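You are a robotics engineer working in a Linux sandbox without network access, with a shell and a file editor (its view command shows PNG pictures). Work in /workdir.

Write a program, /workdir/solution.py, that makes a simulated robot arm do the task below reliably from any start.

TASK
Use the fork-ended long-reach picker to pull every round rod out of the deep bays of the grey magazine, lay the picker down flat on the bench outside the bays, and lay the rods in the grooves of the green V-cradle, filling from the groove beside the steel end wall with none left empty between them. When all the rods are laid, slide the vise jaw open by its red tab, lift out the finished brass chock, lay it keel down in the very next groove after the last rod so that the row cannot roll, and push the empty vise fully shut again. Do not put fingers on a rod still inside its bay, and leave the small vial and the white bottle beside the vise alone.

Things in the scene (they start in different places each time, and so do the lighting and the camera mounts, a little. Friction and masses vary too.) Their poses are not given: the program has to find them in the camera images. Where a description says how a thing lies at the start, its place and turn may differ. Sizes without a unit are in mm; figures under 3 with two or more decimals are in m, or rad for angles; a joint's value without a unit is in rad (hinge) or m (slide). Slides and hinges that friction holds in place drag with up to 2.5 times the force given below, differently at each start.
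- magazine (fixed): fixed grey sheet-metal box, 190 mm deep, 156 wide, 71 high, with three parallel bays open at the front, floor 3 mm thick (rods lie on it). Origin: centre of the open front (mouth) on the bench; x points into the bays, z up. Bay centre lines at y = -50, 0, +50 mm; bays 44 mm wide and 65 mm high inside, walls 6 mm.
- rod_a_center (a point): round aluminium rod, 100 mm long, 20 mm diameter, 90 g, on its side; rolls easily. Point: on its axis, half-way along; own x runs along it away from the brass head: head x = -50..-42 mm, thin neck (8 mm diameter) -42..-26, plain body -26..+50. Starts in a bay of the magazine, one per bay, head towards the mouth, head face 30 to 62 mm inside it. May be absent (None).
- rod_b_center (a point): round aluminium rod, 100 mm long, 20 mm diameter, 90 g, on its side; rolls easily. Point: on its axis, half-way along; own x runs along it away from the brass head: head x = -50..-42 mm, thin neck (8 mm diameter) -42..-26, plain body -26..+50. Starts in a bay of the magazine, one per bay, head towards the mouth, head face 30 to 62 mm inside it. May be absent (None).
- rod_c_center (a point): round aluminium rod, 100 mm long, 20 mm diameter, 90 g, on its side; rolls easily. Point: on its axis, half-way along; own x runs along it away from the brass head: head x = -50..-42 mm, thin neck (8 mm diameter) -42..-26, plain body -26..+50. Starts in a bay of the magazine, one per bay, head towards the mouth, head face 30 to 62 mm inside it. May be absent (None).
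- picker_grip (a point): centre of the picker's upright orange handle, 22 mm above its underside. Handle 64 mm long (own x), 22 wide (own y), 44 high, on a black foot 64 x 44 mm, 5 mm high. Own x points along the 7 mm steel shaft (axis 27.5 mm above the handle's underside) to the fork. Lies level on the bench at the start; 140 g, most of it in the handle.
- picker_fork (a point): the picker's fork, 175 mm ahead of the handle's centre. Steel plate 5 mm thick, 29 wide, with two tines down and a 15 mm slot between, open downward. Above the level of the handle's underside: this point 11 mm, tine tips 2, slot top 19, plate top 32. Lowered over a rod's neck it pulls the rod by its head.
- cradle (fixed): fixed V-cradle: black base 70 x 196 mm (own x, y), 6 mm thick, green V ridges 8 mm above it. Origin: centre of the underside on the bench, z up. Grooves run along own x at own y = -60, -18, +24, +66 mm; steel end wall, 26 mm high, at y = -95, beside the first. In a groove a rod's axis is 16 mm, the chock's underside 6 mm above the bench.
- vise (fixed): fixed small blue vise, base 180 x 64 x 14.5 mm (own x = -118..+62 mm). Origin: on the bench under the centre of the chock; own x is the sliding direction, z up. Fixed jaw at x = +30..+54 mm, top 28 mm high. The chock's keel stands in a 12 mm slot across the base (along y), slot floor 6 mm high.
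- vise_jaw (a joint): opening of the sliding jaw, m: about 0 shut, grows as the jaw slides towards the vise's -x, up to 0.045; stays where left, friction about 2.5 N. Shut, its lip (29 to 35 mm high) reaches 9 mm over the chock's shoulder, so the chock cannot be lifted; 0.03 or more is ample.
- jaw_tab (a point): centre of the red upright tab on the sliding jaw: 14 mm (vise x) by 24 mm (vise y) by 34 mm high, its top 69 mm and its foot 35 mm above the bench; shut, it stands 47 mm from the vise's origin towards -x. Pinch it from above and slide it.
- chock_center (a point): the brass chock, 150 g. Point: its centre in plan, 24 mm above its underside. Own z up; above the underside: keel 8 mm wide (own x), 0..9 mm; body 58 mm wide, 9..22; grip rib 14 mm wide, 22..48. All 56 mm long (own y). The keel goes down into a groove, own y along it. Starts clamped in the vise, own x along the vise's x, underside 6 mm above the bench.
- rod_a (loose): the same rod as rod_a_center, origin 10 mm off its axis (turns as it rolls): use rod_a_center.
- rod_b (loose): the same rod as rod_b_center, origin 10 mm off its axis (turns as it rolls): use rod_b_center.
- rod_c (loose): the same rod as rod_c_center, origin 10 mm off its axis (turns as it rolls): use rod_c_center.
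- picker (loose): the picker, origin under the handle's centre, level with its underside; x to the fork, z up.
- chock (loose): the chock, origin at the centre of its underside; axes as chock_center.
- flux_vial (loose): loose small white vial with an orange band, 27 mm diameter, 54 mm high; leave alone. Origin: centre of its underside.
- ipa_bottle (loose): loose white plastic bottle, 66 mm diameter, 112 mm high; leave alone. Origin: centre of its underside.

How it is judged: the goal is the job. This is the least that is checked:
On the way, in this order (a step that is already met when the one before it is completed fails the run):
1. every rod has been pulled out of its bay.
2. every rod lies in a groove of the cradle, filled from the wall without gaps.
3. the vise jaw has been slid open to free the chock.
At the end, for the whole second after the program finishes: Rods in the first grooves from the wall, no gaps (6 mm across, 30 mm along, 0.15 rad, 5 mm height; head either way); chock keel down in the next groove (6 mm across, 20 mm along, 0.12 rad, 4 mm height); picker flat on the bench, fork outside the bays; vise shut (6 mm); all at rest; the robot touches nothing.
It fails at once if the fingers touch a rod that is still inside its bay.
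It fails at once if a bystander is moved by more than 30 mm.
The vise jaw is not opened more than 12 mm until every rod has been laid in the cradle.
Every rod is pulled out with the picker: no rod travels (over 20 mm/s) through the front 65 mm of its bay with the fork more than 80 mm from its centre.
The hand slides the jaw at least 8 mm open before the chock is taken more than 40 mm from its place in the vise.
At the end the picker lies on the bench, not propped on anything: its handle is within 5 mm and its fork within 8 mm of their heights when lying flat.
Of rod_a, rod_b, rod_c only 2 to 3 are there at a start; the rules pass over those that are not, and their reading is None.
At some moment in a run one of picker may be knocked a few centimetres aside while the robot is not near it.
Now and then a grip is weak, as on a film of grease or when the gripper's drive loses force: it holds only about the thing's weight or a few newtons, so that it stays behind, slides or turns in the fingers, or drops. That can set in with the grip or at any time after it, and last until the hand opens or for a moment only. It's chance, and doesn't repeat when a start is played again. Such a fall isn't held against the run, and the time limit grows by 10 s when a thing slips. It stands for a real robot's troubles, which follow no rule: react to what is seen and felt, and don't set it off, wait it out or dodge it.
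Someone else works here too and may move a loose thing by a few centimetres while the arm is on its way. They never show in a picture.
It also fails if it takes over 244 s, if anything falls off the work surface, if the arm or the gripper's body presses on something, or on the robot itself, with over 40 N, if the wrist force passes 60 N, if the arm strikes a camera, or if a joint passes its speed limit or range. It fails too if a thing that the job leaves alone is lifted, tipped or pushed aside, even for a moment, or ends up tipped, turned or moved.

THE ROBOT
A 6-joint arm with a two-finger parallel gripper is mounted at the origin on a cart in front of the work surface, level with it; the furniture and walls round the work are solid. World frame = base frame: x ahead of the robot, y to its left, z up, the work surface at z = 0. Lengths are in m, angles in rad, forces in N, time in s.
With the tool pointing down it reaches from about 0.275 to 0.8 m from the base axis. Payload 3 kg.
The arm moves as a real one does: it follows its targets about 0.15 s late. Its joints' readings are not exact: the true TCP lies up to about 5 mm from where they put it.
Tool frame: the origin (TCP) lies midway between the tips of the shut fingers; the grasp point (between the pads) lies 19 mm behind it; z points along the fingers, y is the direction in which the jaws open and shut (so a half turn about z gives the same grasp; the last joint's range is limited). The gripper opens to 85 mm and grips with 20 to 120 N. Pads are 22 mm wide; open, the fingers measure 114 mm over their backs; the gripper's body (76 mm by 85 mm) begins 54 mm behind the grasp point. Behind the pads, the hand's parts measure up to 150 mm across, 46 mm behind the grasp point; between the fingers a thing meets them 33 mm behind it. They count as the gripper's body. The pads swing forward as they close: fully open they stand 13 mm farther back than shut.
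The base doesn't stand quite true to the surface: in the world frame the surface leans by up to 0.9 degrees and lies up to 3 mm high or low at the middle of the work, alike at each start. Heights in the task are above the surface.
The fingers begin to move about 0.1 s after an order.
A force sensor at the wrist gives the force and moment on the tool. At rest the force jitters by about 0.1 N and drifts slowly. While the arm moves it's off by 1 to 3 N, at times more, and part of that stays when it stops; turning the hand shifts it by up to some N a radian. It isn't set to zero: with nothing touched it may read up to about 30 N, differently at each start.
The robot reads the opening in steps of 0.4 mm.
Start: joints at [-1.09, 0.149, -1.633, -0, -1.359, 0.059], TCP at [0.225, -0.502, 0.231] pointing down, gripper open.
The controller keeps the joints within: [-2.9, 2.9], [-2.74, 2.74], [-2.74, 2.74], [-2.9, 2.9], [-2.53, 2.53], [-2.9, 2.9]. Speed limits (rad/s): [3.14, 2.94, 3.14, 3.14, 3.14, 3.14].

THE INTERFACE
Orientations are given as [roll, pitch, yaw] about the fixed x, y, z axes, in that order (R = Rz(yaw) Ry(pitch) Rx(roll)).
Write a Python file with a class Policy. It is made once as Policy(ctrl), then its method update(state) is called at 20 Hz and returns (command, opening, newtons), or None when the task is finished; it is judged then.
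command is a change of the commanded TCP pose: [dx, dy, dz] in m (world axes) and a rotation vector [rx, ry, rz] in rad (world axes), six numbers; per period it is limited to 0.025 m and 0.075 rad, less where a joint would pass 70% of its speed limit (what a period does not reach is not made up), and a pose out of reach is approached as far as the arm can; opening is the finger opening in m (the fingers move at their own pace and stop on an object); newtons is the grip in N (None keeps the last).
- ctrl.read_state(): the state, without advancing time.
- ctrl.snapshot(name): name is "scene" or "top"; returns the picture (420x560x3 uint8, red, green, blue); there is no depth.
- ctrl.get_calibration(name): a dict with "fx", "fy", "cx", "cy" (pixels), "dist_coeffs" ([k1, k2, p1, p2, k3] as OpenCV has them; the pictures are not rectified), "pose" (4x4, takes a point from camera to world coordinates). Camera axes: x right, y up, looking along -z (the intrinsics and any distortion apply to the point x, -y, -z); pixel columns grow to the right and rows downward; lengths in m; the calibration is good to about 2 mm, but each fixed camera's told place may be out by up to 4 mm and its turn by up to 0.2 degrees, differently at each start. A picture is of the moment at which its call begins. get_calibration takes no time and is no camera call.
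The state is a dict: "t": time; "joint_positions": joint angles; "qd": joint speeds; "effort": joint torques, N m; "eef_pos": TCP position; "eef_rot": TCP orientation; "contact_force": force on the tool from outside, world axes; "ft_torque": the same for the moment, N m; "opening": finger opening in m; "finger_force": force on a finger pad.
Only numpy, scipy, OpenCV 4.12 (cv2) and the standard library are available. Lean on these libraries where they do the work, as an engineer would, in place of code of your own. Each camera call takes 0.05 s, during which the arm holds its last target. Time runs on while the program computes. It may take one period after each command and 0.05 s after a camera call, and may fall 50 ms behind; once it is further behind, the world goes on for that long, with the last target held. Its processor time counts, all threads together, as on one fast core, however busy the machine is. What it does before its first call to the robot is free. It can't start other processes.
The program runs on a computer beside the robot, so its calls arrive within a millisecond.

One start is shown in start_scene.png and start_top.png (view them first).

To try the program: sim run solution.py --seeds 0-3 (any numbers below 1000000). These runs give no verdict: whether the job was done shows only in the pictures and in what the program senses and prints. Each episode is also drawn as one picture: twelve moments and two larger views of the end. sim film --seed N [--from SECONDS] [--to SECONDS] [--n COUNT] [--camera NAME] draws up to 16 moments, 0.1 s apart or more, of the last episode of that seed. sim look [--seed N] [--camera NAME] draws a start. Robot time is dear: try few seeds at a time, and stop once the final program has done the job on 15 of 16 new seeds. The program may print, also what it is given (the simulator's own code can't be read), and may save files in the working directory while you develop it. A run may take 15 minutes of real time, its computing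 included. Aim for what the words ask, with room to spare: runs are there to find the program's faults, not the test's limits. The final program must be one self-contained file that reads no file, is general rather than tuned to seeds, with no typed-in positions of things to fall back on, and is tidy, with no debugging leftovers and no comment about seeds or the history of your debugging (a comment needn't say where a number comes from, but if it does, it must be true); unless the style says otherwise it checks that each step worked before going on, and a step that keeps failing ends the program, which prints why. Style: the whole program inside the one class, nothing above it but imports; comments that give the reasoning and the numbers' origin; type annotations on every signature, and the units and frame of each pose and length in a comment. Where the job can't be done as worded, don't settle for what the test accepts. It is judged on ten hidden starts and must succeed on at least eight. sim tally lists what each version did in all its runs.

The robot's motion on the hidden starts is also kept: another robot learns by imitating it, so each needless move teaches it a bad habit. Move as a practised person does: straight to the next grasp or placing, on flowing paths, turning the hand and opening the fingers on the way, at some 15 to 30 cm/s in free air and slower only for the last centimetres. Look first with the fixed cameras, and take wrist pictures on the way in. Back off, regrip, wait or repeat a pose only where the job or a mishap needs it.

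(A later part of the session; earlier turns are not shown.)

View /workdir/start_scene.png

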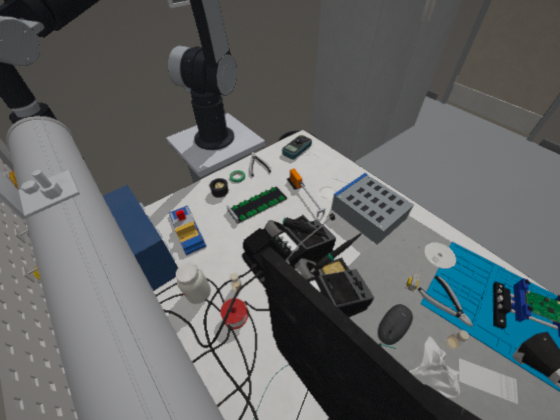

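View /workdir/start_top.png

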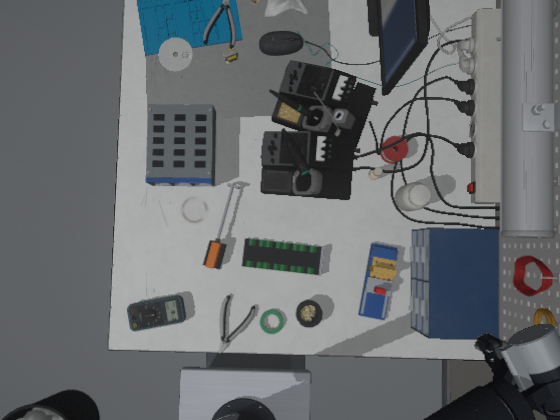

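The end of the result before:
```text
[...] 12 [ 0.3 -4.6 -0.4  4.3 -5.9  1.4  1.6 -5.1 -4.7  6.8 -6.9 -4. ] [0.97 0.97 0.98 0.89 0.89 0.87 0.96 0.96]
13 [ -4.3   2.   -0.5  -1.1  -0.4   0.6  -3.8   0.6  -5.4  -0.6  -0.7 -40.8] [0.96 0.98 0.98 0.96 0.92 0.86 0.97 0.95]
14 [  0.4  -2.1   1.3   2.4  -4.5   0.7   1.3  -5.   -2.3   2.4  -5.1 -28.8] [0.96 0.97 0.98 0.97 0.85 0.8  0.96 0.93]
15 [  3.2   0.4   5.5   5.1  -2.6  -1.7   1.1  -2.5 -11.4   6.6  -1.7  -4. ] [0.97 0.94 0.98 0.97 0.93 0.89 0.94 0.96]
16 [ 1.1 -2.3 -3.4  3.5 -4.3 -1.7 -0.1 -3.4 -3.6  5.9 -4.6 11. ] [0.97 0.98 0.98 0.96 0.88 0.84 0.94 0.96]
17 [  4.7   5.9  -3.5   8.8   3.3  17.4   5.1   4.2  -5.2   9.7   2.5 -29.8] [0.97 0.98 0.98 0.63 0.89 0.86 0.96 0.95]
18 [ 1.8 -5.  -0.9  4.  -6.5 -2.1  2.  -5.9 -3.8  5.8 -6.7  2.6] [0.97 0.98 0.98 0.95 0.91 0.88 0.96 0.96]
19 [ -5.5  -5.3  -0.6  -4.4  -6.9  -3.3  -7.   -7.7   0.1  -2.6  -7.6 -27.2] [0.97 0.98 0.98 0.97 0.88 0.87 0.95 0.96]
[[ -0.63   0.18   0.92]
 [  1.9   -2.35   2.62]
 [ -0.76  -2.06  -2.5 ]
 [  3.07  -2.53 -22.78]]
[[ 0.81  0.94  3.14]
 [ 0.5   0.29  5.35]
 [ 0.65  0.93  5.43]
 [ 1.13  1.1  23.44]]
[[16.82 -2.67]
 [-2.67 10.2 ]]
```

```bash
cd /workdir; cat core.py > exp1.py; cat >> exp1.py <<'E'

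    def __init__(self, ctrl):
        self.ctrl = ctrl; cv2.setNumThreads(1)
        self.bench = np.eye(4); self.bench[:3, :3] = Rotation.from_euler("xy", [-0.006, 0.005]).as_matrix(); self.bench[2, 3] = 0.0025
        self.felt = self._frame(0, 0, 0.0083, 0, 0.0145)
        self.shift = {"top": (0, 0), "scene": (0, 0)}
        self.state = ctrl.read_state()
        self.tool = np.zeros(3)
        self.sent = (self.state["eef_pos"].copy(), Rotation.from_euler("xyz", self.state["eef_rot"]))
        self.goal = self._measured(); self.legs = []; self.clock = 0.
        self.opening, self.newtons = 0.085, 60.
        self.job = self._job(); self.log = []; self.pics = []; self.tag = ''
        import time; self.name = '/workdir/data/e_%d.pkl' % time.time_ns()

    def _measured(self):
        R = self.felt[:3, :3].T @ Rotation.from_euler("xyz", self.state["eef_rot"]).as_matrix() @ np.diag([1, -1, -1])
        p = self._put(np.linalg.inv(self.felt), self.state["eef_pos"]) + R @ self.tool
        return np.r_[p, Rotation.from_matrix(R).as_euler("ZYX")[:2]]

    def _target(self):
        p = self.goal.copy()
        for t0, T, d in self.legs:
            u = np.clip((self.clock - t0) / T, 0, 1); p -= d * (1 - u * u * (3 - 2 * u))
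        return p

    def update(self, state):
        self.clock += min(state["t"] - self.state["t"], 0.1)
        self.state = state
        done = next(self.job, True)
        p = self._target()
        self.log.append((state, p, self._measured(), self.tag))
        if done or len(self.log) % 100 == 0:
            import pickle; pickle.dump((self.log, self.pics if done else []), open(self.name, 'wb'))
        if done: return None
        T = self.felt @ self._frame(*p)
        pos, rot = self._put(T, -self.tool), Rotation.from_matrix(T[:3, :3] @ np.diag([1, -1, -1]))
        d, r = pos - self.sent[0], (rot * self.sent[1].inv()).as_rotvec()
        k = 1 / max(1, np.linalg.norm(d) / 0.024, np.linalg.norm(r) / 0.072)
        self.sent = (self.sent[0] + k * d, Rotation.from_rotvec(k * r) * self.sent[1])
        return np.r_[d, r] * k, self.opening, self.newtons

    def _move(self, goal, speed=0.2, blend=0.):
        d = np.array(goal) - self.goal
        L = np.linalg.norm(d[:3])
        T = max(L / speed, np.sqrt(6 * L / 1.2), np.abs(d[3:]).max() / 0.9, 0.2)
        self.legs.append((self.clock, T, d)); self.goal = np.array(goal, float); end = self.clock + T * (1 - blend)
        while self.clock < end: yield

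    def _wait(self, s):
        end = self.clock + s
        while self.clock < end - 1e-3: yield

    def _feel(self, direction, reach, test, speed=0.015):
        start = self.goal.copy(); s0 = self.state
        for i in range(int(reach / speed / 0.05)):
            self.goal[:3] += np.array(direction) * speed * 0.05
            yield
            if i == 3: s0 = self.state
            if i > 3 and test(self.state["contact_force"] - s0["contact_force"], self.state["ft_torque"] - s0["ft_torque"]):
                self.goal[:3] += direction * (direction @ (self._measured() - self.goal)[:3])
                return True
        return False

    def pic(self, n):
        self.pics.append((n, self.state, self._measured(), {c: (self.ctrl.snapshot(c), self.ctrl.get_calibration(c)) for c in ('top', 'scene')}))

    def _job(self):
        A, B, Q = self._survey(); self.pic('start')
        d = (B - A)[:3, :2].mean(0); A[:, :2] += d * [0.3, 0.5]
        print(A, d); mag, cr, vise, pk = A; M = self._plane(mag); self.pics.append(A)
        def m(x, y, z, pitch): return np.r_[self._put(M, np.array([x, y, z]) / 1e3), mag[2], np.radians(pitch)]
        self.opening = 0.05
        yield from self._move([pk[0] - .03, pk[1] - .12, .2, pk[2], 0], blend=.3)
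        yield from self._move([*pk[:2], .08, pk[2], 0], blend=0)
        self.pic('hover')
        yield from self._move([*pk[:2], .010, pk[2], 0], .1); yield from self._wait(.2)
        self.tag = 'grip'; self.opening, self.newtons = 0, 80
        yield from self._wait(1); self.pic('grip')
        z = self._measured()[2]; print(self.state['opening'], self.state['finger_force'], self._measured() - self.goal)
        self.tool = np.array([.175, 0, .002 - z]); self.goal[:3] = self._put(self._frame(*self.goal), self.tool); self.legs = []
        self.tag = 'lift'
        yield from self._move(self.goal + [0, 0, .02, 0, 0], blend=.3)
        for y in (-50, 0, 50):
            self.tag = 'pre'
            yield from self._move(m(-25, y, 25, 3), blend=.3)
            yield from self._move(m(-15, y, 8, 3)); yield from self._wait(.3); self.pic('pre')
            self.tag = 'in'
            yield from self._move(m(68, y, 8, 3), .08)
            self.tag = 'feel'
            hit = yield from self._feel(M[:3, 0], .028, lambda f, t: f @ M[:3, 0] < -3)
            x = self._put(np.linalg.inv(M), self._measured()[:3]) * 1e3; print('bay', y, hit, x); x = x[0]
            self.tag = 'hop'
            if not hit:
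                yield from self._move(m(-25, y, 10, 3), .15); continue
            yield from self._move(m(x - 3, y, 8, 3), blend=.3)
            yield from self._move(m(x - 3, y, 29, 3), blend=.2)
            yield from self._move(m(x + 18.5, y, 29, 3), blend=.1)
            self.tag = 'down'
            hit = yield from self._feel(np.array([0, 0, -1]), .032, lambda f, t: t @ M[:3, 1] < -.25, .02)
            z = self._put(np.linalg.inv(M), self._measured()[:3]) * 1e3; print('  down', hit, z); z = z[2] + 2
            self.tag = 'pull'
            yield from self._move(m(x + 18.5, y, z, 3), blend=.3)
            yield from self._move(m(0, y, z, 4), .1, blend=.4)
            yield from self._move(m(-108, y, z - 1.5, 10), .1); yield from self._wait(.3); self.pic('out')
            self.tag = 'off'
            yield from self._move(m(-105, y, 30, 8), blend=.2)
            if y < 50: yield from self._move(m(-70, y + 50, 30, 5), blend=.3)
        yield from self._move(m(-150, 125, 30, 3) + [0, 0, 0, .6, 0])
        self.tag = 'lay'
        yield from self._move(m(-150, 125, 3, 0) + [0, 0, 0, .6, 0], .05); yield from self._wait(.3); self.pic('lay')
        self.opening = .05; yield from self._wait(.6)
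        yield from self._move(self.goal + [0, 0, .07, 0, 0]); self.pic('up')
        self.tool = np.zeros(3); self.goal = self._measured(); self.legs = []
        yield from self._move([*cr[:2], .1, 0, 0]); yield from self._wait(2); self.pic('end')
E
rm -f data/e_*; time sim run exp1.py --seeds 1-3; ls data/e_*
```

```text
seed 1: stopped at 28.09 s: the force at the wrist passed 60 N (28.09 s, 0.17 s of it while the program computed)
  peaks (forces smoothed over 0.04 s; joint_speed as a share of its limit): {'wrist_N': 67.65, 'joint_speed': 0.28}
  printed:
    [[ 0.6281005   0.12901322  0.01814267]
     [ 0.42929764 -0.04366996  0.01000982]
     [ 0.47798345 -0.2378191   0.12313883]
     [ 0.4133065   0.11679388 -0.04488454]] [ 0.00563553 -0.00681678]
    0.021094 80.5414366722107 [ 4.77834331e-04  8.86778247e-05  8.15193272e-04  7.37863592e-04
     -1.79763729e-03]
    bay -50 True [ 84.22967457 -50.30062568   8.3965898 ]
      down True [103.31544936 -50.36085489   1.98582715]
    bay 0 True [84.28026137 -0.28718646  8.43084792]
      down True [105.44375454   0.23253833  15.20953636]
    bay 50 False [93.7749917  49.77083569  8.73487639]
seed 2: stopped at 3.72 s: the force at the wrist passed 60 N (3.72 s, 0.1 s of it while the program computed)
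  peaks (forces smoothed over 0.04 s; joint_speed as a share of its limit): {'wrist_N': 63.49, 'joint_speed': 0.27}; upsets: ['picker was moved 19 mm at 2.7 s']
  printed:
    [[ 0.62211046  0.11776447 -0.13506444]
     [ 0.46557486 -0.06058592 -0.00575061]
     [ 0.45218676 -0.22944378  0.05213392]
     [ 0.42861113  0.11416543  0.40040761]] [-0.00331401 -0.00068218]
seed 3: stopped at 3.66 s: the force at the wrist passed 60 N (3.66 s, 0.14 s of it while the program computed)
  peaks (forces smoothed over 0.04 s; joint_speed as a share of its limit): {'wrist_N': 81.39, 'joint_speed': 0.25}; upsets: ['picker was moved 25 mm at 2.3 s']
  printed:
    [[ 0.65132255  0.10794584 -0.04562988]
     [ 0.44894846 -0.10671799 -0.00306453]
     [ 0.45532658 -0.27679622 -0.03829523]
     [ 0.43614043  0.06907624 -0.08484968]] [0.00191669 0.00081173]
seed 1 drawn, picture: /workdir/pics/film_26_1.png
seed 2 drawn, picture: /workdir/pics/film_26_2.png
seed 3 drawn, picture: /workdir/pics/film_26_3.png
3 run
data/e_1799218827807709562.pkl

real	1m47.538s
user	0m0.064s
sys	0m0.032s
```

View /workdir/pics/film_26_1.png

```bash
cd /workdir; cat > pl.py <<'E'
import pickle,sys,glob,numpy as np
np.set_printoptions(precision=2,suppress=True,linewidth=220)
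f=sorted(glob.glob('data/e_*.pkl'))[int(sys.argv[1])]
log,_=pickle.load(open(f,'rb')); f0=log[0][0]
for st,p,m,tag in log:
    if float(sys.argv[2])<=st['t']<=float(sys.argv[3]):
        print('%.2f %-5s'%(st['t'],tag),'p',(p[:3]*1e3).round(1),'e',((m-p)*1e3).round(1),'F',(st['contact_force']-f0['contact_force']).round(1),'T',st['ft_torque']-f0['ft_torque'],'%.1f %.0f'%(st['opening']*1e3,st['finger_force']))
E
python3 pl.py 0 3.5 14.5
```

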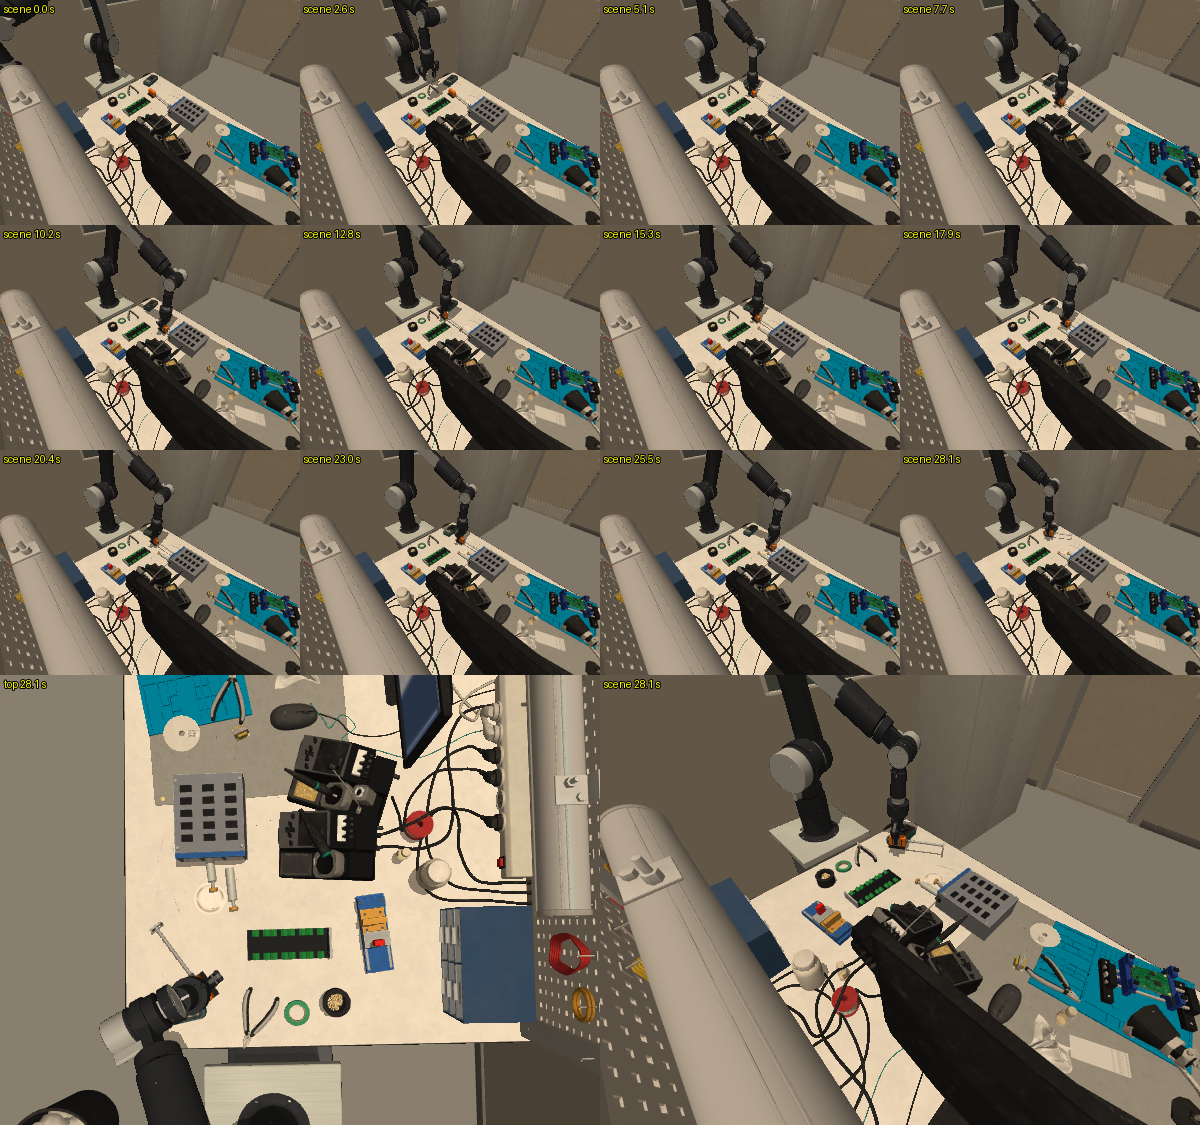

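```text
3.52       p [413.3 116.8  45. ] e [ 2.9  0.1 28.8  1.1 -8.8] F [-0.8  0.6  0.4] T [-0.01  0.02 -0.05] 50.1 0
3.57       p [413.3 116.8  37.6] e [  4.5   0.8  31.5   0.7 -11. ] F [ 0.1  0.7 -0.3] T [-0.   -0.01 -0.06] 50.1 0
3.62       p [413.3 116.8  30.4] e [  4.9   0.9  32.    0.5 -10.9] F [ 1.   0.5 -0.4] T [-0.01 -0.01 -0.05] 50.1 0
3.67       p [413.3 116.8  23.9] e [ 4.3  0.7 30.8  0.3 -9.2] F [-0.3  0.8 -0.5] T [-0.03  0.01 -0.06] 50.1 0
3.72       p [413.3 116.8  18.3] e [ 3.7  0.5 28.6  0.2 -7.7] F [ 0.3  0.6 -0.2] T [-0.02  0.02 -0.05] 50.1 0
3.77       p [413.3 116.8  13.9] e [ 3.4  0.3 25.5  0.1 -6.8] F [ 0.4  1.1 -0.6] T [-0.02  0.02 -0.05] 50.1 0
3.82       p [413.3 116.8  11. ] e [ 3.3  0.3 21.4 -0.1 -6.4] F [ 0.9  0.7 -0.6] T [-0.01  0.02 -0.05] 50.1 0
3.87       p [413.3 116.8  10. ] e [ 3.1  0.2 16.  -0.2 -5.9] F [ 0.   0.6 -0.8] T [-0.02 -0.   -0.06] 50.1 0
3.92       p [413.3 116.8  10. ] e [ 2.6  0.  10.4 -0.4 -4.8] F [-0.4  1.  -1.1] T [-0.02  0.   -0.06] 50.1 0
3.97       p [413.3 116.8  10. ] e [ 1.9 -0.2  5.9 -0.6 -3.3] F [-0.   0.8 -1.6] T [-0.03  0.01 -0.06] 50.1 0
4.02       p [413.3 116.8  10. ] e [ 1.2 -0.4  2.9 -0.7 -1.8] F [-0.1  0.7 -0.9] T [-0.02  0.   -0.05] 50.1 0
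4.07       p [413.3 116.8  10. ] e [ 0.8 -0.6  1.5 -0.7 -1. ] F [ 0.4  0.6 -0.4] T [-0.03  0.01 -0.06] 50.1 0
4.12 grip  p [413.3 116.8  10. ] e [ 0.6 -0.4  1.  -0.1 -1.1] F [ 0.3  0.8 -0.2] T [-0.01  0.02 -0.06] 50.1 0
4.17 grip  p [413.3 116.8  10. ] e [ 0.6 -0.1  1.   0.3 -1.5] F [ 0.1  0.8 -0.3] T [-0.01  0.02 -0.06] 50.1 0
4.22 grip  p [413.3 116.8  10. ] e [ 0.6  0.   0.9  0.6 -1.7] F [ 0.2  0.6 -0.1] T [-0.01  0.01 -0.05] 50.1 0
4.27 grip  p [413.3 116.8  10. ] e [ 0.5  0.1  0.9  0.7 -1.7] F [ 0.3  0.7 -0.2] T [-0.02 -0.   -0.06] 44.2 0
4.32 grip  p [413.3 116.8  10. ] e [ 0.4  0.1  0.8  0.7 -1.5] F [ 0.3  0.6 -0.2] T [-0.01  0.01 -0.05] 36.6 0
4.37 grip  p [413.3 116.8  10. ] e [ 0.3  0.   0.7  0.7 -1.4] F [ 0.2  0.6 -0.1] T [-0.02  0.01 -0.06] 29.1 0
4.42 grip  p [413.3 116.8  10. ] e [ 0.2  0.   0.7  0.6 -1.2] F [-1.   3.   8.3] T [ 0.45  0.16 -0.09] 21.9 8
4.47 grip  p [413.3 116.8  10. ] e [ 0.5  0.1  0.8  0.7 -1.8] F [-0.5  2.3 21.2] T [ 0.2   0.26 -0.06] 21.1 81
4.52 grip  p [413.3 116.8  10. ] e [ 0.5  0.1  0.8  0.7 -1.8] F [-0.3  2.1 20.6] T [ 0.18  0.21 -0.06] 21.1 81
4.57 grip  p [413.3 116.8  10. ] e [ 0.5  0.1  0.8  0.7 -1.8] F [-0.4  2.2 20.6] T [ 0.18  0.23 -0.06] 21.1 81
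4.62 grip  p [413.3 116.8  10. ] e [ 0.5  0.1  0.8  0.7 -1.8] F [-0.4  2.1 20.6] T [ 0.18  0.22 -0.06] 21.1 81
4.67 grip  p [413.3 116.8  10. ] e [ 0.5  0.1  0.8  0.7 -1.8] F [-0.4  2.  20.6] T [ 0.18  0.23 -0.06] 21.1 81
4.72 grip  p [413.3 116.8  10. ] e [ 0.5  0.1  0.8  0.8 -1.8] F [-0.4  2.2 20.6] T [ 0.19  0.23 -0.06] 21.1 81
4.77 grip  p [413.3 116.8  10. ] e [ 0.5  0.1  0.8  0.7 -1.8] F [-0.4  2.4 20.5] T [ 0.19  0.23 -0.06] 21.1 81
4.82 grip  p [413.3 116.8  10. ] e [ 0.5  0.1  0.8  0.7 -1.8] F [-0.3  2.3 20.5] T [ 0.19  0.22 -0.06] 21.1 81
4.87 grip  p [413.3 116.8  10. ] e [ 0.5  0.1  0.8  0.7 -1.8] F [-0.2  2.1 20.6] T [ 0.19  0.23 -0.06] 21.1 81
4.92 grip  p [413.3 116.8  10. ] e [ 0.5  0.1  0.8  0.8 -1.8] F [-0.3  2.1 20.5] T [ 0.18  0.22 -0.07] 21.1 81
4.97 grip  p [413.3 116.8  10. ] e [ 0.5  0.1  0.8  0.8 -1.8] F [-0.5  2.1 20.5] T [ 0.19  0.22 -0.06] 21.1 81
5.02 grip  p [413.3 116.8  10. ] e [ 0.5  0.1  0.8  0.7 -1.8] F [-0.4  2.1 20.6] T [ 0.19  0.22 -0.06] 21.1 81
5.07 grip  p [413.3 116.8  10. ] e [ 0.5  0.1  0.8  0.8 -1.8] F [-0.4  2.  20.7] T [ 0.18  0.22 -0.06] 21.1 81
5.12 lift  p [588.1 108.9   1.2] e [ 0.5  0.2  1.1  0.7 -1.8] F [-0.3  2.1 20.7] T [ 0.18  0.22 -0.06] 21.1 81
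5.27 lift  p [588.1 108.9   5.9] e [ 0.5  0.2 -3.6  0.8 -1.8] F [-0.5  2.2 20.7] T [ 0.19  0.23 -0.07] 21.1 81
5.32 lift  p [588.1 108.9  10.4] e [ 0.5  0.2 -8.1  0.8 -1.8] F [-0.4  2.1 20.8] T [ 0.18  0.23 -0.06] 21.1 81
5.37 lift  p [588.1 108.9  15.1] e [  0.5   0.2 -12.8   0.8  -1.8] F [-0.4  2.2 20.7] T [ 0.18  0.22 -0.05] 21.1 81
5.42 pre   p [588.1 108.9  18.9] e [  0.4   0.2 -16.5   0.7  -1.9] F [-0.4  0.2 -3.3] T [-0.05  0.08 -0.06] 21.1 78
5.47 pre   p [588.8 107.7  21.2] e [ -1.    1.1 -17.5  -1.8  -2.1] F [-0.1  0.5 -2.7] T [-0.03  0.02 -0.05] 21.1 78
5.52 pre   p [590.4 104.5  21.7] e [ -4.6   3.7 -15.9  -8.5  -3.2] F [ 0.   0.5 -1.4] T [-0.02  0.03 -0.06] 21.1 78
5.57 pre   p [592.8  99.9  22.3] e [ -8.6   7.8 -13.3 -18.   -7.9] F [ 1.3  0.9 -0.8] T [-0.02  0.02 -0.05] 21.1 78
5.62 pre   p [595.6  94.6  23. ] e [-11.9  13.5 -10.5 -25.  -15.5] F [-1.   1.8 -1.4] T [ 0.04  0.08 -0.06] 21.1 78
5.67 pre   p [598.5  89.2  23.7] e [-13.5  19.4  -7.8 -27.3 -23.4] F [-0.4  1.2 -1.5] T [ 0.07  0.06 -0.06] 21.1 78
5.72 pre   p [601.   84.3  24.3] e [-13.5  22.6  -5.5 -28.9 -28.7] F [-1.2  1.2 -2.9] T [ 0.03  0.06 -0.05] 21.1 78
5.77 pre   p [603.6  80.6  23.6] e [-12.6  22.9  -1.3 -27.2 -32. ] F [ 0.1  1.5 -1.3] T [ 0.02  0.   -0.06] 21.1 78
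5.82 pre   p [606.3  78.7  20.9] e [-11.7  20.3   4.4 -21.7 -30.5] F [-0.3  0.9 -1.6] T [-0.01 -0.01 -0.05] 21.1 78
5.87 pre   p [608.7  78.7  17.1] e [-10.7  15.4   9.9 -13.3 -24.3] F [ 0.6  0.4 -0.8] T [-0.05 -0.02 -0.05] 21.1 78
5.92 pre   p [611.   78.7  13.1] e [-10.   10.8  14.3  -6.5 -18.1] F [-0.3  0.5 -1.1] T [-0.09 -0.02 -0.05] 21.1 78
5.97 pre   p [612.9  78.7   9.8] e [ -9.    7.3  16.6  -2.1 -13.6] F [-0.6 -0.2 -0.9] T [-0.09 -0.03 -0.05] 21.1 78
6.02 pre   p [614.   78.7   8.1] e [-7.6  5.  15.6  0.7 -9.7] F [ 0.6  0.7 -0.8] T [-0.06 -0.07 -0.06] 21.1 78
6.07 pre   p [614.   78.7   8. ] e [-6.7  3.3 11.1  1.9 -2.9] F [ 0.6 -0.2 -0.4] T [-0.05 -0.02 -0.05] 21.1 78
6.12 pre   p [614.   78.7   8. ] e [-5.5  2.3  6.3  2.3  1.5] F [ 0.2  0.9 -1.6] T [-0.04 -0.03 -0.06] 21.1 78
6.17 pre   p [614.   78.7   8. ] e [-3.9  1.7  2.7  2.2  2.4] F [ 0.6  0.4 -2. ] T [-0.03 -0.07 -0.06] 21.1 78
6.22 pre   p [614.   78.7   8. ] e [-2.8  1.2  0.4  1.9  2.9] F [ 0.2  1.  -1.5] T [-0.02 -0.07 -0.06] 21.1 78
6.27 pre   p [614.   78.7   8. ] e [-2.4  0.8 -0.6  1.6  3.3] F [-0.   0.7 -1.6] T [-0.02 -0.04 -0.05] 21.1 78
6.32 pre   p [614.   78.7   8. ] e [-2.   0.5 -0.6  1.3  2.9] F [-0.2  0.6 -1.8] T [-0.03 -0.04 -0.06] 21.1 78
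6.37 in    p [614.   78.7   8. ] e [-1.4  0.4 -0.2  1.   1.9] F [-0.2  0.6 -1.7] T [-0.02 -0.03 -0.05] 21.1 78
6.52 in    p [616.2  78.8   8. ] e [-2.7 -0.   0.4  0.4  0.1] F [ 0.   0.5 -1.4] T [-0.03 -0.03 -0.05] 21.1 78
6.57 in    p [618.7  78.8   8. ] e [-5.1 -0.2  0.5  0.2 -0.2] F [ 0.1  0.8 -1.4] T [-0.03 -0.04 -0.06] 21.1 78
6.62 in    p [622.1  78.9   8. ] e [-8.  -0.2  0.8  0.2 -0.7] F [-0.2  0.8 -1.5] T [-0.03 -0.01 -0.06] 21.1 78
6.67 in    p [626.1  79.    8. ] e [-10.9  -0.3   1.2   0.2  -1.7] F [-0.5  0.4 -0.9] T [-0.03 -0.   -0.05] 21.1 78
6.72 in    p [630.8  79.1   8. ] e [-13.2  -0.2   1.7   0.2  -2.9] F [-0.8 -0.2 -1. ] T [-0.03  0.01 -0.05] 21.1 78
6.77 in    p [636.   79.1   8. ] e [-15.2  -0.1   2.    0.2  -4.2] F [-0.3  0.3 -1.1] T [-0.02 -0.   -0.06] 21.1 78
6.82 in    p [641.5  79.2   8. ] e [-16.7  -0.    2.2   0.1  -5.5] F [-0.1  0.9 -2.3] T [-0.02 -0.01 -0.06] 21.1 78
6.87 in    p [647.3  79.4   8. ] e [-17.7   0.1   2.3  -0.1  -7. ] F [ 0.5  1.1 -1.5] T [-0.03 -0.01 -0.06] 21.1 78
6.92 in    p [653.3  79.5   8. ] e [-18.6   0.1   2.4  -0.3  -7.9] F [-0.5  1.1 -1.8] T [-0.02 -0.04 -0.06] 21.1 78
6.97 in    p [659.2  79.6   8. ] e [-19.9   0.    2.   -0.4  -6.4] F [-0.5  1.  -0.8] T [-0.02 -0.02 -0.04] 21.1 78
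7.02 in    p [665.2  79.7   8. ] e [-20.8  -0.1   1.5  -0.6  -4.6] F [-0.1  0.3 -1.4] T [-0.03 -0.01 -0.06] 21.1 78
7.07 in    p [670.9  79.8   8. ] e [-21.   -0.1   1.3  -0.8  -4.1] F [ 0.4  0.1 -1.4] T [-0.03 -0.01 -0.06] 21.1 78
7.12 in    p [676.4  79.9   8. ] e [-20.5  -0.1   1.3  -1.   -4.3] F [-0.6  1.7 -0.9] T [-0.03 -0.03 -0.06] 21.1 78
7.17 in    p [681.4  80.    8. ] e [-19.6  -0.1   1.3  -1.1  -4.4] F [-0.2  1.4 -1.7] T [-0.03 -0.03 -0.05] 21.1 78
7.22 in    p [685.9  80.1   8. ] e [-18.3  -0.    1.2  -1.3  -4.2] F [ 0.3  0.7 -2.4] T [-0.05 -0.03 -0.06] 21.1 78
7.27 in    p [689.8  80.1   8. ] e [-16.7  -0.    1.1  -1.4  -3.9] F [-0.  -0.2 -1.6] T [-0.03  0.02 -0.06] 21.1 78
7.32 in    p [693.   80.2   8. ] e [-14.6   0.    1.   -1.6  -3.9] F [-0.2 -0.  -1.2] T [-0.03 -0.03 -0.06] 21.1 78
7.37 in    p [695.3  80.2   8. ] e [-12.1   0.1   0.9  -1.7  -3.5] F [-0.3  0.3 -0.8] T [-0.03 -0.02 -0.07] 21.1 78
7.42 in    p [696.7  80.2   8. ] e [-9.4  0.1  0.6 -1.8 -2.7] F [ 0.1  0.4 -1.4] T [-0.04 -0.02 -0.06] 21.1 78
7.47 feel  p [697.7  80.3   8. ] e [-7.1  0.1  0.5 -1.8 -2. ] F [ 0.4  0.2 -0.8] T [-0.03 -0.02 -0.07] 21.1 78
7.52 feel  p [698.5  80.3   8. ] e [-5.1  0.1  0.3 -1.9 -1.5] F [-0.   0.6 -1.1] T [-0.03 -0.03 -0.06] 21.1 78
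7.57 feel  p [699.2  80.3   8. ] e [-3.9  0.1  0.2 -1.8 -1.2] F [-0.2  0.4 -1.4] T [-0.03 -0.03 -0.07] 21.1 78
7.62 feel  p [700.   80.3   8. ] e [-3.4  0.1  0.2 -1.8 -0.9] F [-0.2  0.6 -1.7] T [-0.03 -0.01 -0.06] 21.1 78
7.67 feel  p [700.7  80.3   8. ] e [-3.2  0.2  0.2 -1.7 -0.7] F [ 0.1  0.1 -1.4] T [-0.04 -0.   -0.06] 21.1 78
7.72 feel  p [701.5  80.3   8. ] e [-3.2  0.2  0.3 -1.7 -0.6] F [ 0.2  0.6 -1.2] T [-0.03  0.01 -0.06] 21.1 78
7.77 feel  p [702.2  80.4   8. ] e [-3.2  0.2  0.4 -1.6 -0.6] F [ 0.1  0.3 -1. ] T [-0.04  0.02 -0.05] 21.1 78
7.82 feel  p [703.   80.4   8. ] e [-3.1  0.3  0.5 -1.5 -0.7] F [-0.2  0.6 -0.8] T [-0.03  0.01 -0.06] 21.1 78
7.87 feel  p [703.7  80.4   8. ] e [-3.   0.2  0.7 -1.1 -0.9] F [-0.2  0.6 -1.4] T [-0.03  0.02 -0.07] 21.1 78
7.92 feel  p [704.5  80.4   8. ] e [-2.9 -0.   0.8 -0.5 -1.1] F [-0.3  0.3 -1.2] T [-0.04  0.   -0.07] 21.1 78
7.97 feel  p [705.2  80.4   8. ] e [-2.8 -0.1  0.8 -0.3 -1.2] F [ 0.4  0.5 -1.2] T [-0.03  0.02 -0.06] 21.1 78
8.02 feel  p [706.   80.4   8. ] e [-2.8 -0.1  0.8 -0.3 -1.2] F [ 0.   0.6 -0.9] T [-0.03  0.01 -0.06] 21.1 78
8.07 feel  p [706.7  80.4   8. ] e [-2.8 -0.1  0.8 -0.3 -1.1] F [-0.2  1.  -1.3] T [-0.03  0.02 -0.06] 21.1 78
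8.12 feel  p [707.5  80.4   8. ] e [-2.8 -0.2  0.8 -0.2 -1.1] F [-0.   0.6 -1. ] T [-0.03  0.01 -0.06] 21.1 78
8.17 feel  p [708.2  80.5   8. ] e [-2.8 -0.2  0.8 -0.2 -1.1] F [ 0.2  0.5 -1.2] T [-0.03  0.   -0.06] 21.1 78
8.22 feel  p [709.   80.5   8. ] e [-2.8 -0.2  0.7 -0.1 -1.1] F [ 0.1  0.9 -1.6] T [-0.03  0.01 -0.07] 21.1 78
8.27 feel  p [709.7  80.5   8. ] e [-2.7 -0.2  0.7 -0.1 -1. ] F [-0.2  0.6 -1.4] T [-0.03  0.   -0.06] 21.1 78
8.32 feel  p [710.5  80.5   8. ] e [-2.7 -0.2  0.7 -0.1 -1.1] F [-0.4  0.4 -1.3] T [-0.03  0.   -0.06] 21.1 78
8.37 feel  p [711.2  80.5   8. ] e [-2.7 -0.3  0.7 -0.  -1. ] F [-0.3  0.5 -0.9] T [-0.03 -0.   -0.06] 21.1 78
8.42 feel  p [712.   80.5   8. ] e [-2.7 -0.3  0.7 -0.  -1.1] F [-0.1  0.6 -1. ] T [-0.03  0.01 -0.06] 21.1 78
8.47 feel  p [712.7  80.5   8. ] e [-2.7 -0.3  0.7 -0.  -1.1] F [-0.1  0.5 -1.4] T [-0.03  0.01 -0.06] 21.1 78
8.52 feel  p [713.5  80.6   8. ] e [-2.7 -0.3  0.7 -0.  -1. ] F [-0.4  0.6 -1.1] T [-0.02 -0.   -0.07] 21.1 78
8.57 feel  p [714.2  80.6   8. ] e [-2.7 -0.3  0.7 -0.  -1. ] F [-0.3  0.6 -1.4] T [-0.04  0.01 -0.06] 21.1 78
8.62 feel  p [715.   80.6   8. ] e [-2.7 -0.3  0.7  0.  -1. ] F [-0.2  0.8 -1.5] T [-0.02  0.01 -0.06] 21.1 78
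8.67 feel  p [715.7  80.6   8. ] e [-2.7 -0.3  0.7  0.  -1. ] F [-1.   0.8 -1.1] T [-0.03  0.14 -0.07] 21.1 78
8.72 hop   p [713.2  80.5   8. ] e [ 0.  -0.3  0.4 -0.1  0.3] F [-4.4  0.4 -0.2] T [-0.06  0.65 -0.1 ] 21.1 78
8.77 hop   p [712.8  80.5   8. ] e [ 0.5 -0.4 -0.1 -0.1  2.1] F [-6.5  0.3  0.7] T [-0.08  1.   -0.12] 21.1 78
8.82 hop   p [711.7  80.5   8. ] e [ 1.6 -0.5 -0.5 -0.2  3.1] F [-5.5  0.1  0.1] T [-0.1   0.86 -0.14] 21.1 78
8.87 hop   p [710.7  80.5   8. ] e [ 2.6 -0.4 -0.5 -0.3  3.1] F [-5.7  0.3  0. ] T [-0.1   0.88 -0.13] 21.1 78
8.92 hop   p [710.2  80.5   9.3] e [ 3.  -0.4 -1.8 -0.2  3.1] F [-5.8  0.4 -0.2] T [-0.1   0.9  -0.14] 21.1 78
8.97 hop   p [710.2  80.5  12.8] e [ 3.  -0.4 -5.3 -0.2  3.1] F [-5.6  0.3  0. ] T [-0.1   0.9  -0.14] 21.1 78
9.02 hop   p [710.2  80.5  17.3] e [  2.9  -0.4 -10.   -0.2   3.2] F [-2.8  0.4 -0.6] T [-0.06  0.41 -0.1 ] 21.1 78
9.07 hop   p [710.2  80.5  22.1] e [  2.5  -0.5 -14.7  -0.2   3.3] F [-0.1  0.7 -1.9] T [-0.03 -0.01 -0.06] 21.1 78
9.12 hop   p [710.2  80.5  26.2] e [  2.6  -0.5 -17.   -0.2   1.2] F [ 0.1  0.5 -2. ] T [-0.02 -0.05 -0.06] 21.1 78
9.17 hop   p [710.2  80.5  28.7] e [  2.5  -0.5 -15.9  -0.1  -0.5] F [ 0.3  0.5 -2.1] T [-0.02 -0.05 -0.06] 21.1 78
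9.22 hop   p [711.6  80.5  29. ] e [  0.4  -0.6 -11.9   0.   -0.1] F [ 0.5  0.7 -0.9] T [-0.03 -0.03 -0.05] 21.1 78
9.27 hop   p [715.   80.6  29. ] e [-3.9 -0.8 -7.3  0.1  0.5] F [ 0.   0.9 -1.4] T [-0.03 -0.01 -0.06] 21.1 78
9.32 hop   p [719.6  80.7  29. ] e [-8.9 -0.9 -3.5  0.2  0.1] F [ 0.2  0.9 -0.8] T [-0.02 -0.03 -0.06] 21.1 78
9.37 hop   p [724.5  80.8  29. ] e [-14.2  -1.1  -2.    0.2   0.8] F [-0.4  0.3 -0.7] T [-0.04  0.02 -0.06] 21.1 78
9.42 hop   p [728.7  80.8  29. ] e [-17.7  -1.   -0.8   0.3   1.1] F [-0.9  0.7 -1.6] T [-0.05  0.05 -0.05] 21.1 78
9.47 down  p [731.3  80.9  28. ] e [-16.7  -0.3   3.    0.3  -1.8] F [-0.7  0.8 -1.2] T [-0.04  0.03 -0.05] 21.1 78
9.52 down  p [731.7  80.9  27. ] e [-11.7   0.5   6.3  -0.   -5.1] F [-0.2  0.8 -0.7] T [-0.02 -0.03 -0.05] 21.1 78
9.57 down  p [731.7  80.9  26. ] e [-6.3  0.8  8.1  0.3 -6.9] F [ 0.8  1.2 -0.3] T [-0.   -0.07 -0.05] 21.1 78
9.62 down  p [731.7  80.9  25. ] e [-2.2  0.6  8.2  0.6 -6.9] F [ 0.7  0.7 -0.6] T [-0.01 -0.1  -0.05] 21.1 78
9.67 down  p [731.7  80.9  24. ] e [-0.2  0.3  7.1  0.4 -5.2] F [ 1.3  0.5 -1.2] T [-0.02 -0.1  -0.06] 21.1 78
9.72 down  p [731.7  80.9  23. ] e [-0.2 -0.   5.5  0.2 -2.1] F [ 0.8  0.6 -1.3] T [-0.03 -0.06 -0.05] 21.1 78
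9.77 down  p [731.7  80.9  22. ] e [-0.9 -0.4  4.3  0.2  0.8] F [ 0.2  0.6 -1.3] T [-0.03 -0.03 -0.06] 21.1 78
9.82 down  p [731.7  80.9  21. ] e [-1.3 -0.5  3.9  0.2  2.6] F [ 0.3  0.5 -1.1] T [-0.02 -0.03 -0.06] 21.1 78
9.87 down  p [731.7  80.9  20. ] e [-1.6 -0.6  4.   0.2  3.8] F [ 0.2  0.4 -1.3] T [-0.03 -0.04 -0.07] 21.1 78
9.92 down  p [731.7  80.9  19. ] e [-1.5 -0.6  4.3  0.3  4. ] F [-0.4  0.5 -1.4] T [-0.03 -0.01 -0.06] 21.1 78
9.97 down  p [731.7  80.9  18. ] e [-0.8 -0.5  4.8  0.3  2. ] F [-0.1  0.5 -1.7] T [-0.02 -0.03 -0.07] 21.1 78
10.02 down  p [731.7  80.9  17. ] e [ 0.  -0.4  5.3  0.4  0. ] F [ 0.3  0.8 -1.7] T [-0.03 -0.05 -0.06] 21.1 78
10.07 down  p [731.7  80.9  16. ] e [ 0.5 -0.3  5.6  0.4 -1. ] F [ 0.5  0.6 -1.4] T [-0.02 -0.04 -0.06] 21.1 78
10.12 down  p [731.7  80.9  15. ] e [ 0.8 -0.2  5.8  0.4 -1.6] F [ 0.3  0.4 -1.2] T [-0.03 -0.04 -0.05] 21.1 78
10.17 down  p [731.7  80.9  14. ] e [ 1.2 -0.2  6.   0.4 -2.3] F [ 0.2  0.7 -0.8] T [-0.02 -0.04 -0.05] 21.1 78
10.22 down  p [731.7  80.9  13. ] e [ 1.5 -0.1  6.2  0.4 -2.9] F [ 0.6  0.3 -1.2] T [-0.03 -0.04 -0.06] 21.1 78
10.27 down  p [731.7  80.9  12. ] e [ 1.8 -0.1  6.5  0.5 -3.6] F [ 0.6  0.3 -1.2] T [-0.02 -0.03 -0.06] 21.1 78
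10.32 down  p [731.7  80.9  11. ] e [ 2.1 -0.   6.7  0.5 -4.1] F [ 0.6  0.2 -1.3] T [-0.03 -0.03 -0.05] 21.1 78
10.37 down  p [731.7  80.9  10. ] e [ 2.4  0.   6.9  0.5 -4.6] F [ 0.3  0.4 -1.3] T [-0.03 -0.03 -0.05] 21.1 78
10.42 down  p [731.7  80.9   9. ] e [ 2.6  0.   7.   0.5 -4.9] F [ 0.4  0.6 -1.1] T [-0.04 -0.07 -0.08] 21.1 78
10.47 down  p [731.7  80.9   8. ] e [ 2.2 -0.   6.6  0.5 -4.4] F [ 0.5  0.6 -1.2] T [-0.02 -0.04 -0.05] 21.1 78
10.52 down  p [731.7  80.9   7. ] e [ 1.6 -0.2  6.1  0.5 -3.4] F [ 0.5  0.3 -1.3] T [-0.02 -0.03 -0.05] 21.1 78
10.57 down  p [731.7  80.9   6. ] e [ 1.1 -0.3  5.5  0.4 -2.6] F [ 0.2  0.8 -1.8] T [-0.02 -0.03 -0.06] 21.1 78
10.62 down  p [731.7  80.9   5. ] e [ 0.8 -0.3  5.2  0.4 -2.1] F [ 0.7  0.7 -1.7] T [-0.03 -0.02 -0.06] 21.1 78
10.67 down  p [731.7  80.9   4. ] e [ 0.6 -0.4  5.   0.4 -1.8] F [ 0.1  0.6 -1.3] T [-0.02 -0.03 -0.06] 21.1 78
10.72 down  p [731.7  80.9   3. ] e [ 0.6 -0.4  4.9  0.3 -1.7] F [ 0.1  0.4 -1.3] T [-0.03 -0.04 -0.06] 21.1 78
10.77 down  p [731.7  80.9   2. ] e [ 0.5 -0.4  4.9  0.3 -1.6] F [ 0.2  0.6 -1.5] T [-0.02 -0.04 -0.06] 21.1 78
10.82 down  p [731.7  80.9   1. ] e [ 0.4 -0.4  4.8  0.3 -1.5] F [ 0.1  0.9 -1.3] T [-0.02 -0.04 -0.05] 21.1 78
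10.87 down  p [731.7  80.9  -0. ] e [ 0.4 -0.5  4.8  0.3 -1.5] F [ 0.   0.7 -1.3] T [-0.02 -0.04 -0.06] 21.1 78
10.92 down  p [731.7  80.9  -1. ] e [ 0.3 -0.4  4.7  0.6 -1.4] F [ 0.6  0.8 -1.2] T [-0.03 -0.03 -0.06] 21.1 78
10.97 down  p [731.7  80.9  -2. ] e [ 0.4 -0.4  4.8  0.9 -1.5] F [0.  0.7 0.6] T [-0.03 -0.23 -0.05] 21.1 78
11.02 pull  p [731.7  80.9   2. ] e [ 0.6 -0.4  0.   0.9 -2.1] F [-0.4  0.6  2.3] T [-0.03 -0.48 -0.06] 21.1 79
11.07 pull  p [731.7  80.9   2.3] e [ 0.9 -0.3 -0.9  0.9 -2.8] F [-0.8  0.7  4. ] T [-0.03 -0.69 -0.06] 21.1 79
11.12 pull  p [731.7  80.9   3. ] e [ 1.1 -0.3 -2.   0.9 -3.2] F [-0.6  0.6  4.2] T [-0.03 -0.84 -0.06] 21.1 79
11.17 pull  p [731.7  80.9   3.7] e [ 1.1 -0.3 -2.6  0.8 -3.2] F [-0.   0.5  4.3] T [-0.01 -0.9  -0.05] 21.1 79
11.22 pull  p [731.   80.9   4. ] e [ 1.8 -0.3 -3.   0.9 -3.4] F [-0.2  0.7  4.6] T [-0.02 -0.88 -0.05] 21.1 79
11.27 pull  p [729.   80.8   4. ] e [ 3.8 -0.2 -3.   0.8 -3.7] F [-0.3  0.6  4.4] T [-0.02 -0.88 -0.05] 21.1 79
11.32 pull  p [725.8  80.8   4. ] e [ 6.9 -0.2 -3.   0.9 -4. ] F [1.8 1.1 4.5] T [-0.01 -1.22 -0.04] 21.1 79
11.37 pull  p [721.6  80.7   4. ] e [10.7 -0.2 -3.   0.9 -3.5] F [2.4 0.9 4.5] T [ 0.   -1.26 -0.05] 21.1 79
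11.42 pull  p [716.4  80.6   4. ] e [14.4 -0.4 -2.8  0.9 -3.1] F [2.3 0.9 3.3] T [ 0.   -1.15 -0.04] 21.1 79
11.47 pull  p [710.6  80.5   4. ] e [17.7 -0.8 -2.5  0.8 -2.8] F [2.4 0.6 2.6] T [ 0.   -1.03 -0.05] 21.1 79
11.52 pull  p [704.1  80.4   4. ] e [20.3 -1.4 -2.3  0.8 -2.1] F [4.6 0.4 1.7] T [ 0.02 -1.24 -0.07] 21.1 79
11.57 pull  p [697.1  80.3   4. ] e [22.2 -2.4 -2.2 -0.1 -0.7] F [1.6 0.5 2. ] T [ 0.01 -0.9  -0.05] 21.1 79
11.62 pull  p [689.9  80.1   4. ] e [23.5 -3.7 -2.1 -1.9  1.1] F [0.7 0.5 1.8] T [ 0.02 -0.85 -0.05] 21.1 79
11.67 pull  p [682.4  80.    4. ] e [24.3 -5.  -2.  -3.6  3. ] F [ 0.6 -0.8  1.8] T [-0.04 -0.8  -0.05] 21.1 79
11.72 pull  p [674.9  79.9   4. ] e [25.1 -5.5 -1.9 -4.9  3.2] F [ 1.5 -0.6  2. ] T [-0.02 -0.76 -0.05] 21.1 79
11.77 pull  p [667.5  79.7   4. ] e [25.8 -5.7 -1.8 -5.4  2.7] F [1.6 0.6 1.8] T [-0.01 -0.7  -0.06] 21.1 79
11.82 pull  p [660.4  79.6   4. ] e [25.7 -5.7 -1.8 -5.5  2.6] F [1.6 1.  1.6] T [-0.01 -0.7  -0.06] 21.1 79
11.87 pull  p [653.   79.5   4. ] e [25.7 -5.8 -1.8 -5.6  2.3] F [0.6 0.7 2.1] T [-0.01 -0.7  -0.06] 21.1 79
11.92 pull  p [644.8  79.3   3.9] e [26.5 -5.7 -1.7 -5.6  0.6] F [1.2 1.  1.7] T [-0.01 -0.69 -0.06] 21.1 79
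11.97 pull  p [636.2  79.2   3.9] e [27.8 -5.6 -1.6 -5.6 -2. ] F [ 1.9 -0.4  1.4] T [-0.01 -0.67 -0.06] 21.1 79
12.02 pull  p [627.4  79.    3.9] e [29.2 -5.6 -1.6 -5.6 -5.2] F [ 2.8 -0.1  0.9] T [-0.02 -0.67 -0.06] 21.1 79
12.07 pull  p [618.7  78.8   3.8] e [30.1 -5.5 -1.5 -5.6 -8.3] F [1.7 0.9 0.8] T [-0.01 -0.69 -0.06] 21.1 79
12.12 pull  p [610.3  78.7   3.7] e [ 30.4  -5.4  -1.4  -5.6 -11.4] F [1.6 1.1 0.7] T [-0.01 -0.69 -0.05] 21.1 79
12.17 pull  p [602.6  78.5   3.6] e [ 30.1  -5.3  -1.2  -5.6 -15.2] F [1.1 1.2 0.4] T [-0.02 -0.61 -0.06] 21.1 79
12.22 pull  p [595.5  78.4   3.5] e [ 29.3  -5.1  -0.8  -5.6 -19.6] F [ 1.2  0.9 -0.3] T [-0.01 -0.1  -0.06] 21.1 78
12.27 pull  p [588.4  78.3   3.4] e [ 28.6  -4.9  -0.6  -5.6 -23.3] F [ 0.6  1.3 -2.1] T [-0.02 -0.12 -0.06] 21.1 78
12.32 pull  p [581.   78.2   3.3] e [ 27.7  -4.8  -0.7  -5.6 -24.4] F [ 0.5  0.1 -2. ] T [-0.03 -0.09 -0.05] 21.1 78
12.37 pull  p [573.5  78.    3.2] e [ 27.3  -4.8  -0.7  -5.7 -24.8] F [ 0.1  0.  -1.8] T [-0.04 -0.09 -0.06] 21.1 78
12.42 pull  p [566.1  77.9   3.1] e [ 27.5  -4.3  -0.5  -5.4 -25.5] F [ 0.1  0.1 -0.5] T [-0.04 -0.11 -0.05] 21.1 78
12.47 pull  p [558.8  77.7   3. ] e [ 27.8  -3.5  -0.1  -4.8 -26.3] F [ 0.3  0.9 -0.9] T [-0.02 -0.13 -0.06] 21.1 78
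12.52 pull  p [551.7  77.6   2.9] e [ 27.7  -2.7   0.2  -3.9 -26.7] F [0.  0.9 0. ] T [-0.03 -0.14 -0.07] 21.1 78
12.57 pull  p [545.1  77.5   2.8] e [ 27.   -2.    0.5  -3.  -26.3] F [ 0.7  0.8 -0.9] T [-0.02 -0.13 -0.05] 21.1 78
12.62 pull  p [539.   77.4   2.7] e [ 25.7  -1.4   0.6  -2.1 -25.2] F [ 0.9  0.7 -0.9] T [-0.02 -0.15 -0.06] 21.1 78
12.67 pull  p [533.6  77.3   2.7] e [ 24.   -0.9   0.8  -1.4 -23.8] F [ 0.8  0.5 -0.3] T [-0.03 -0.15 -0.05] 21.1 78
12.72 pull  p [529.   77.2   2.6] e [ 21.7  -0.6   0.9  -0.8 -21.8] F [-0.2 -0.2 -0.4] T [-0.03 -0.14 -0.06] 21.1 78
12.77 pull  p [525.3  77.1   2.5] e [ 19.   -0.3   1.   -0.4 -19.4] F [-0.4 -0.1 -0.7] T [-0.03 -0.16 -0.06] 21.1 78
12.82 pull  p [522.7  77.1   2.5] e [ 15.8  -0.2   1.1  -0.1 -16.5] F [ 0.6  0.6 -1.3] T [-0.03 -0.13 -0.06] 21.1 78
12.87 pull  p [521.3  77.1   2.5] e [ 12.1  -0.1   1.1   0.2 -13.1] F [ 0.6  0.6 -1.7] T [-0.02 -0.14 -0.06] 21.1 78
12.92 pull  p [521.   77.1   2.5] e [ 8.1 -0.   1.2  0.3 -9.3] F [ 0.8  0.7 -0.8] T [-0.03 -0.16 -0.06] 21.1 78
12.97 pull  p [521.   77.1   2.5] e [ 4.8 -0.   1.2  0.4 -6.2] F [ 0.3  0.8 -1. ] T [-0.03 -0.15 -0.06] 21.1 78
13.02 pull  p [521.   77.1   2.5] e [ 2.5 -0.   1.2  0.5 -4. ] F [ 0.   0.  -1.2] T [-0.03 -0.15 -0.06] 21.1 78
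13.07 pull  p [521.   77.1   2.5] e [ 1.3 -0.   1.2  0.5 -2.9] F [ 0.4  0.5 -1.3] T [-0.03 -0.18 -0.05] 21.1 78
13.12 pull  p [521.   77.1   2.5] e [ 0.8 -0.   1.2  0.4 -2.5] F [ 0.6  0.7 -1.3] T [-0.03 -0.19 -0.06] 21.1 78
13.17 pull  p [521.   77.1   2.5] e [ 0.7 -0.   1.1  0.3 -2.2] F [ 0.5  0.7 -1.3] T [-0.02 -0.2  -0.06] 21.1 78
13.22 off   p [521.   77.1   2.5] e [ 0.6 -0.1  1.1  0.3 -2.1] F [ 0.8  0.4 -1.2] T [-0.02 -0.22 -0.05] 21.1 78
13.37 off   p [521.6  77.1   7.4] e [ 0.  -0.1 -3.8  0.2  4.4] F [ 0.8  0.6 -1.2] T [-0.02 -0.22 -0.06] 21.1 78
13.42 off   p [522.1  77.1  12.3] e [-0.5 -0.1 -8.7  0.2 10.7] F [ 0.6  0.6 -1.3] T [-0.02 -0.23 -0.05] 21.1 78
13.47 off   p [522.7  77.1  17.8] e [ -1.3  -0.2 -14.1  -0.2  17.7] F [ 0.9  0.5 -1.6] T [-0.02 -0.23 -0.06] 21.1 78
13.52 off   p [523.3  77.1  23.1] e [ -2.2  -0.5 -18.1  -1.2  23.4] F [ 0.6  0.7 -2.1] T [-0.02 -0.21 -0.05] 21.1 78
13.57 off   p [523.7  77.1  27.3] e [ -2.9  -0.4 -19.2  -1.9  25.6] F [ 0.6  0.1 -1.7] T [-0.05 -0.19 -0.06] 21.1 78
13.62 off   p [524.8  78.3  29.7] e [ -3.7  -1.2 -17.   -2.2  24.3] F [-0.1  0.3 -2. ] T [-0.04 -0.12 -0.05] 21.1 78
13.67 off   p [527.   81.5  30. ] e [ -5.2  -3.9 -11.8  -2.5  20.9] F [ 1.   0.7 -1.5] T [-0.04 -0.12 -0.05] 21.1 78
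13.72 off   p [530.2  86.3  30. ] e [-7.5 -8.  -6.4 -2.9 18.5] F [-0.3  0.4 -1.5] T [-0.03 -0.1  -0.04] 21.1 78
13.77 off   p [534.2  92.2  30. ] e [-10.2 -13.2  -2.1  -2.9  17.6] F [ 1.1  0.3 -0.5] T [-0.06 -0.13 -0.05] 21.1 78
13.82 off   p [538.6  98.8  30. ] e [-14.  -18.7  -0.4  -2.7  21.2] F [ 1.3 -0.3 -0.9] T [-0.06 -0.15 -0.05] 21.1 78
13.87 off   p [543.3 105.7  30. ] e [-19.  -23.3  -0.4  -2.8  28.2] F [-0.4 -0.2 -1.6] T [-0.09 -0.01 -0.04] 21.1 78
13.92 off   p [547.7 112.3  30. ] e [-21.5 -25.8  -0.1  -2.8  30.9] F [-1.2 -0.3 -1.2] T [-0.09  0.01 -0.04] 21.1 78
13.97 pre   p [551.8 118.3  30. ] e [-20.5 -25.8   0.8  -2.4  28. ] F [-0.3  0.7 -1.2] T [-0.06 -0.08 -0.04] 21.1 78
14.02 pre   p [556.4 123.2  29.8] e [-19.2 -23.9   1.6  -1.7  24.7] F [ 0.5 -0.3 -1.8] T [-0.03 -0.12 -0.05] 21.1 78
14.07 pre   p [562.4 126.6  29.4] e [-19.8 -20.3   2.1  -0.8  23.5] F [ 0.3  0.1 -1. ] T [-0.01 -0.1  -0.06] 21.1 78
14.12 pre   p [568.7 127.9  28.8] e [-21.3 -15.1   2.3   0.   23. ] F [ 0.7  0.7 -1.6] T [-0.   -0.08 -0.06] 21.1 78
14.17 pre   p [575.3 128.1  28.1] e [-23.3  -9.4   2.6   1.   22.3] F [0.6 1.  0.3] T [ 0.02 -0.06 -0.06] 21.1 78
14.22 pre   p [582.3 128.2  27.3] e [-25.1  -4.9   2.9   2.   21.8] F [-0.2  0.7 -0.9] T [ 0.03 -0.04 -0.06] 21.1 78
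14.27 pre   p [589.2 128.3  26.5] e [-26.1  -1.9   3.2   2.8  21. ] F [-0.2  0.8 -0.9] T [ 0.04 -0.05 -0.07] 21.1 78
14.32 pre   p [595.3 128.4  25.9] e [-25.8  -0.2   3.3   3.2  19.9] F [-0.   0.7 -1.2] T [-0.03 -0.06 -0.05] 21.1 78
14.37 pre   p [600.7 128.5  24.2] e [-24.7   1.5   4.3   4.3  17.9] F [-0.2  0.6 -1. ] T [-0.03 -0.05 -0.04] 21.1 78
14.42 pre   p [605.1 128.6  21. ] e [-22.5   3.    6.7   4.8  14.5] F [-0.1  0.9 -1.9] T [ 0.   -0.06 -0.06] 21.1 78
14.47 pre   p [607.8 128.6  17.1] e [-18.7   3.6   9.8   4.9   9.8] F [ 0.1  2.1 -1.6] T [-0.   -0.05 -0.06] 21.1 78
```

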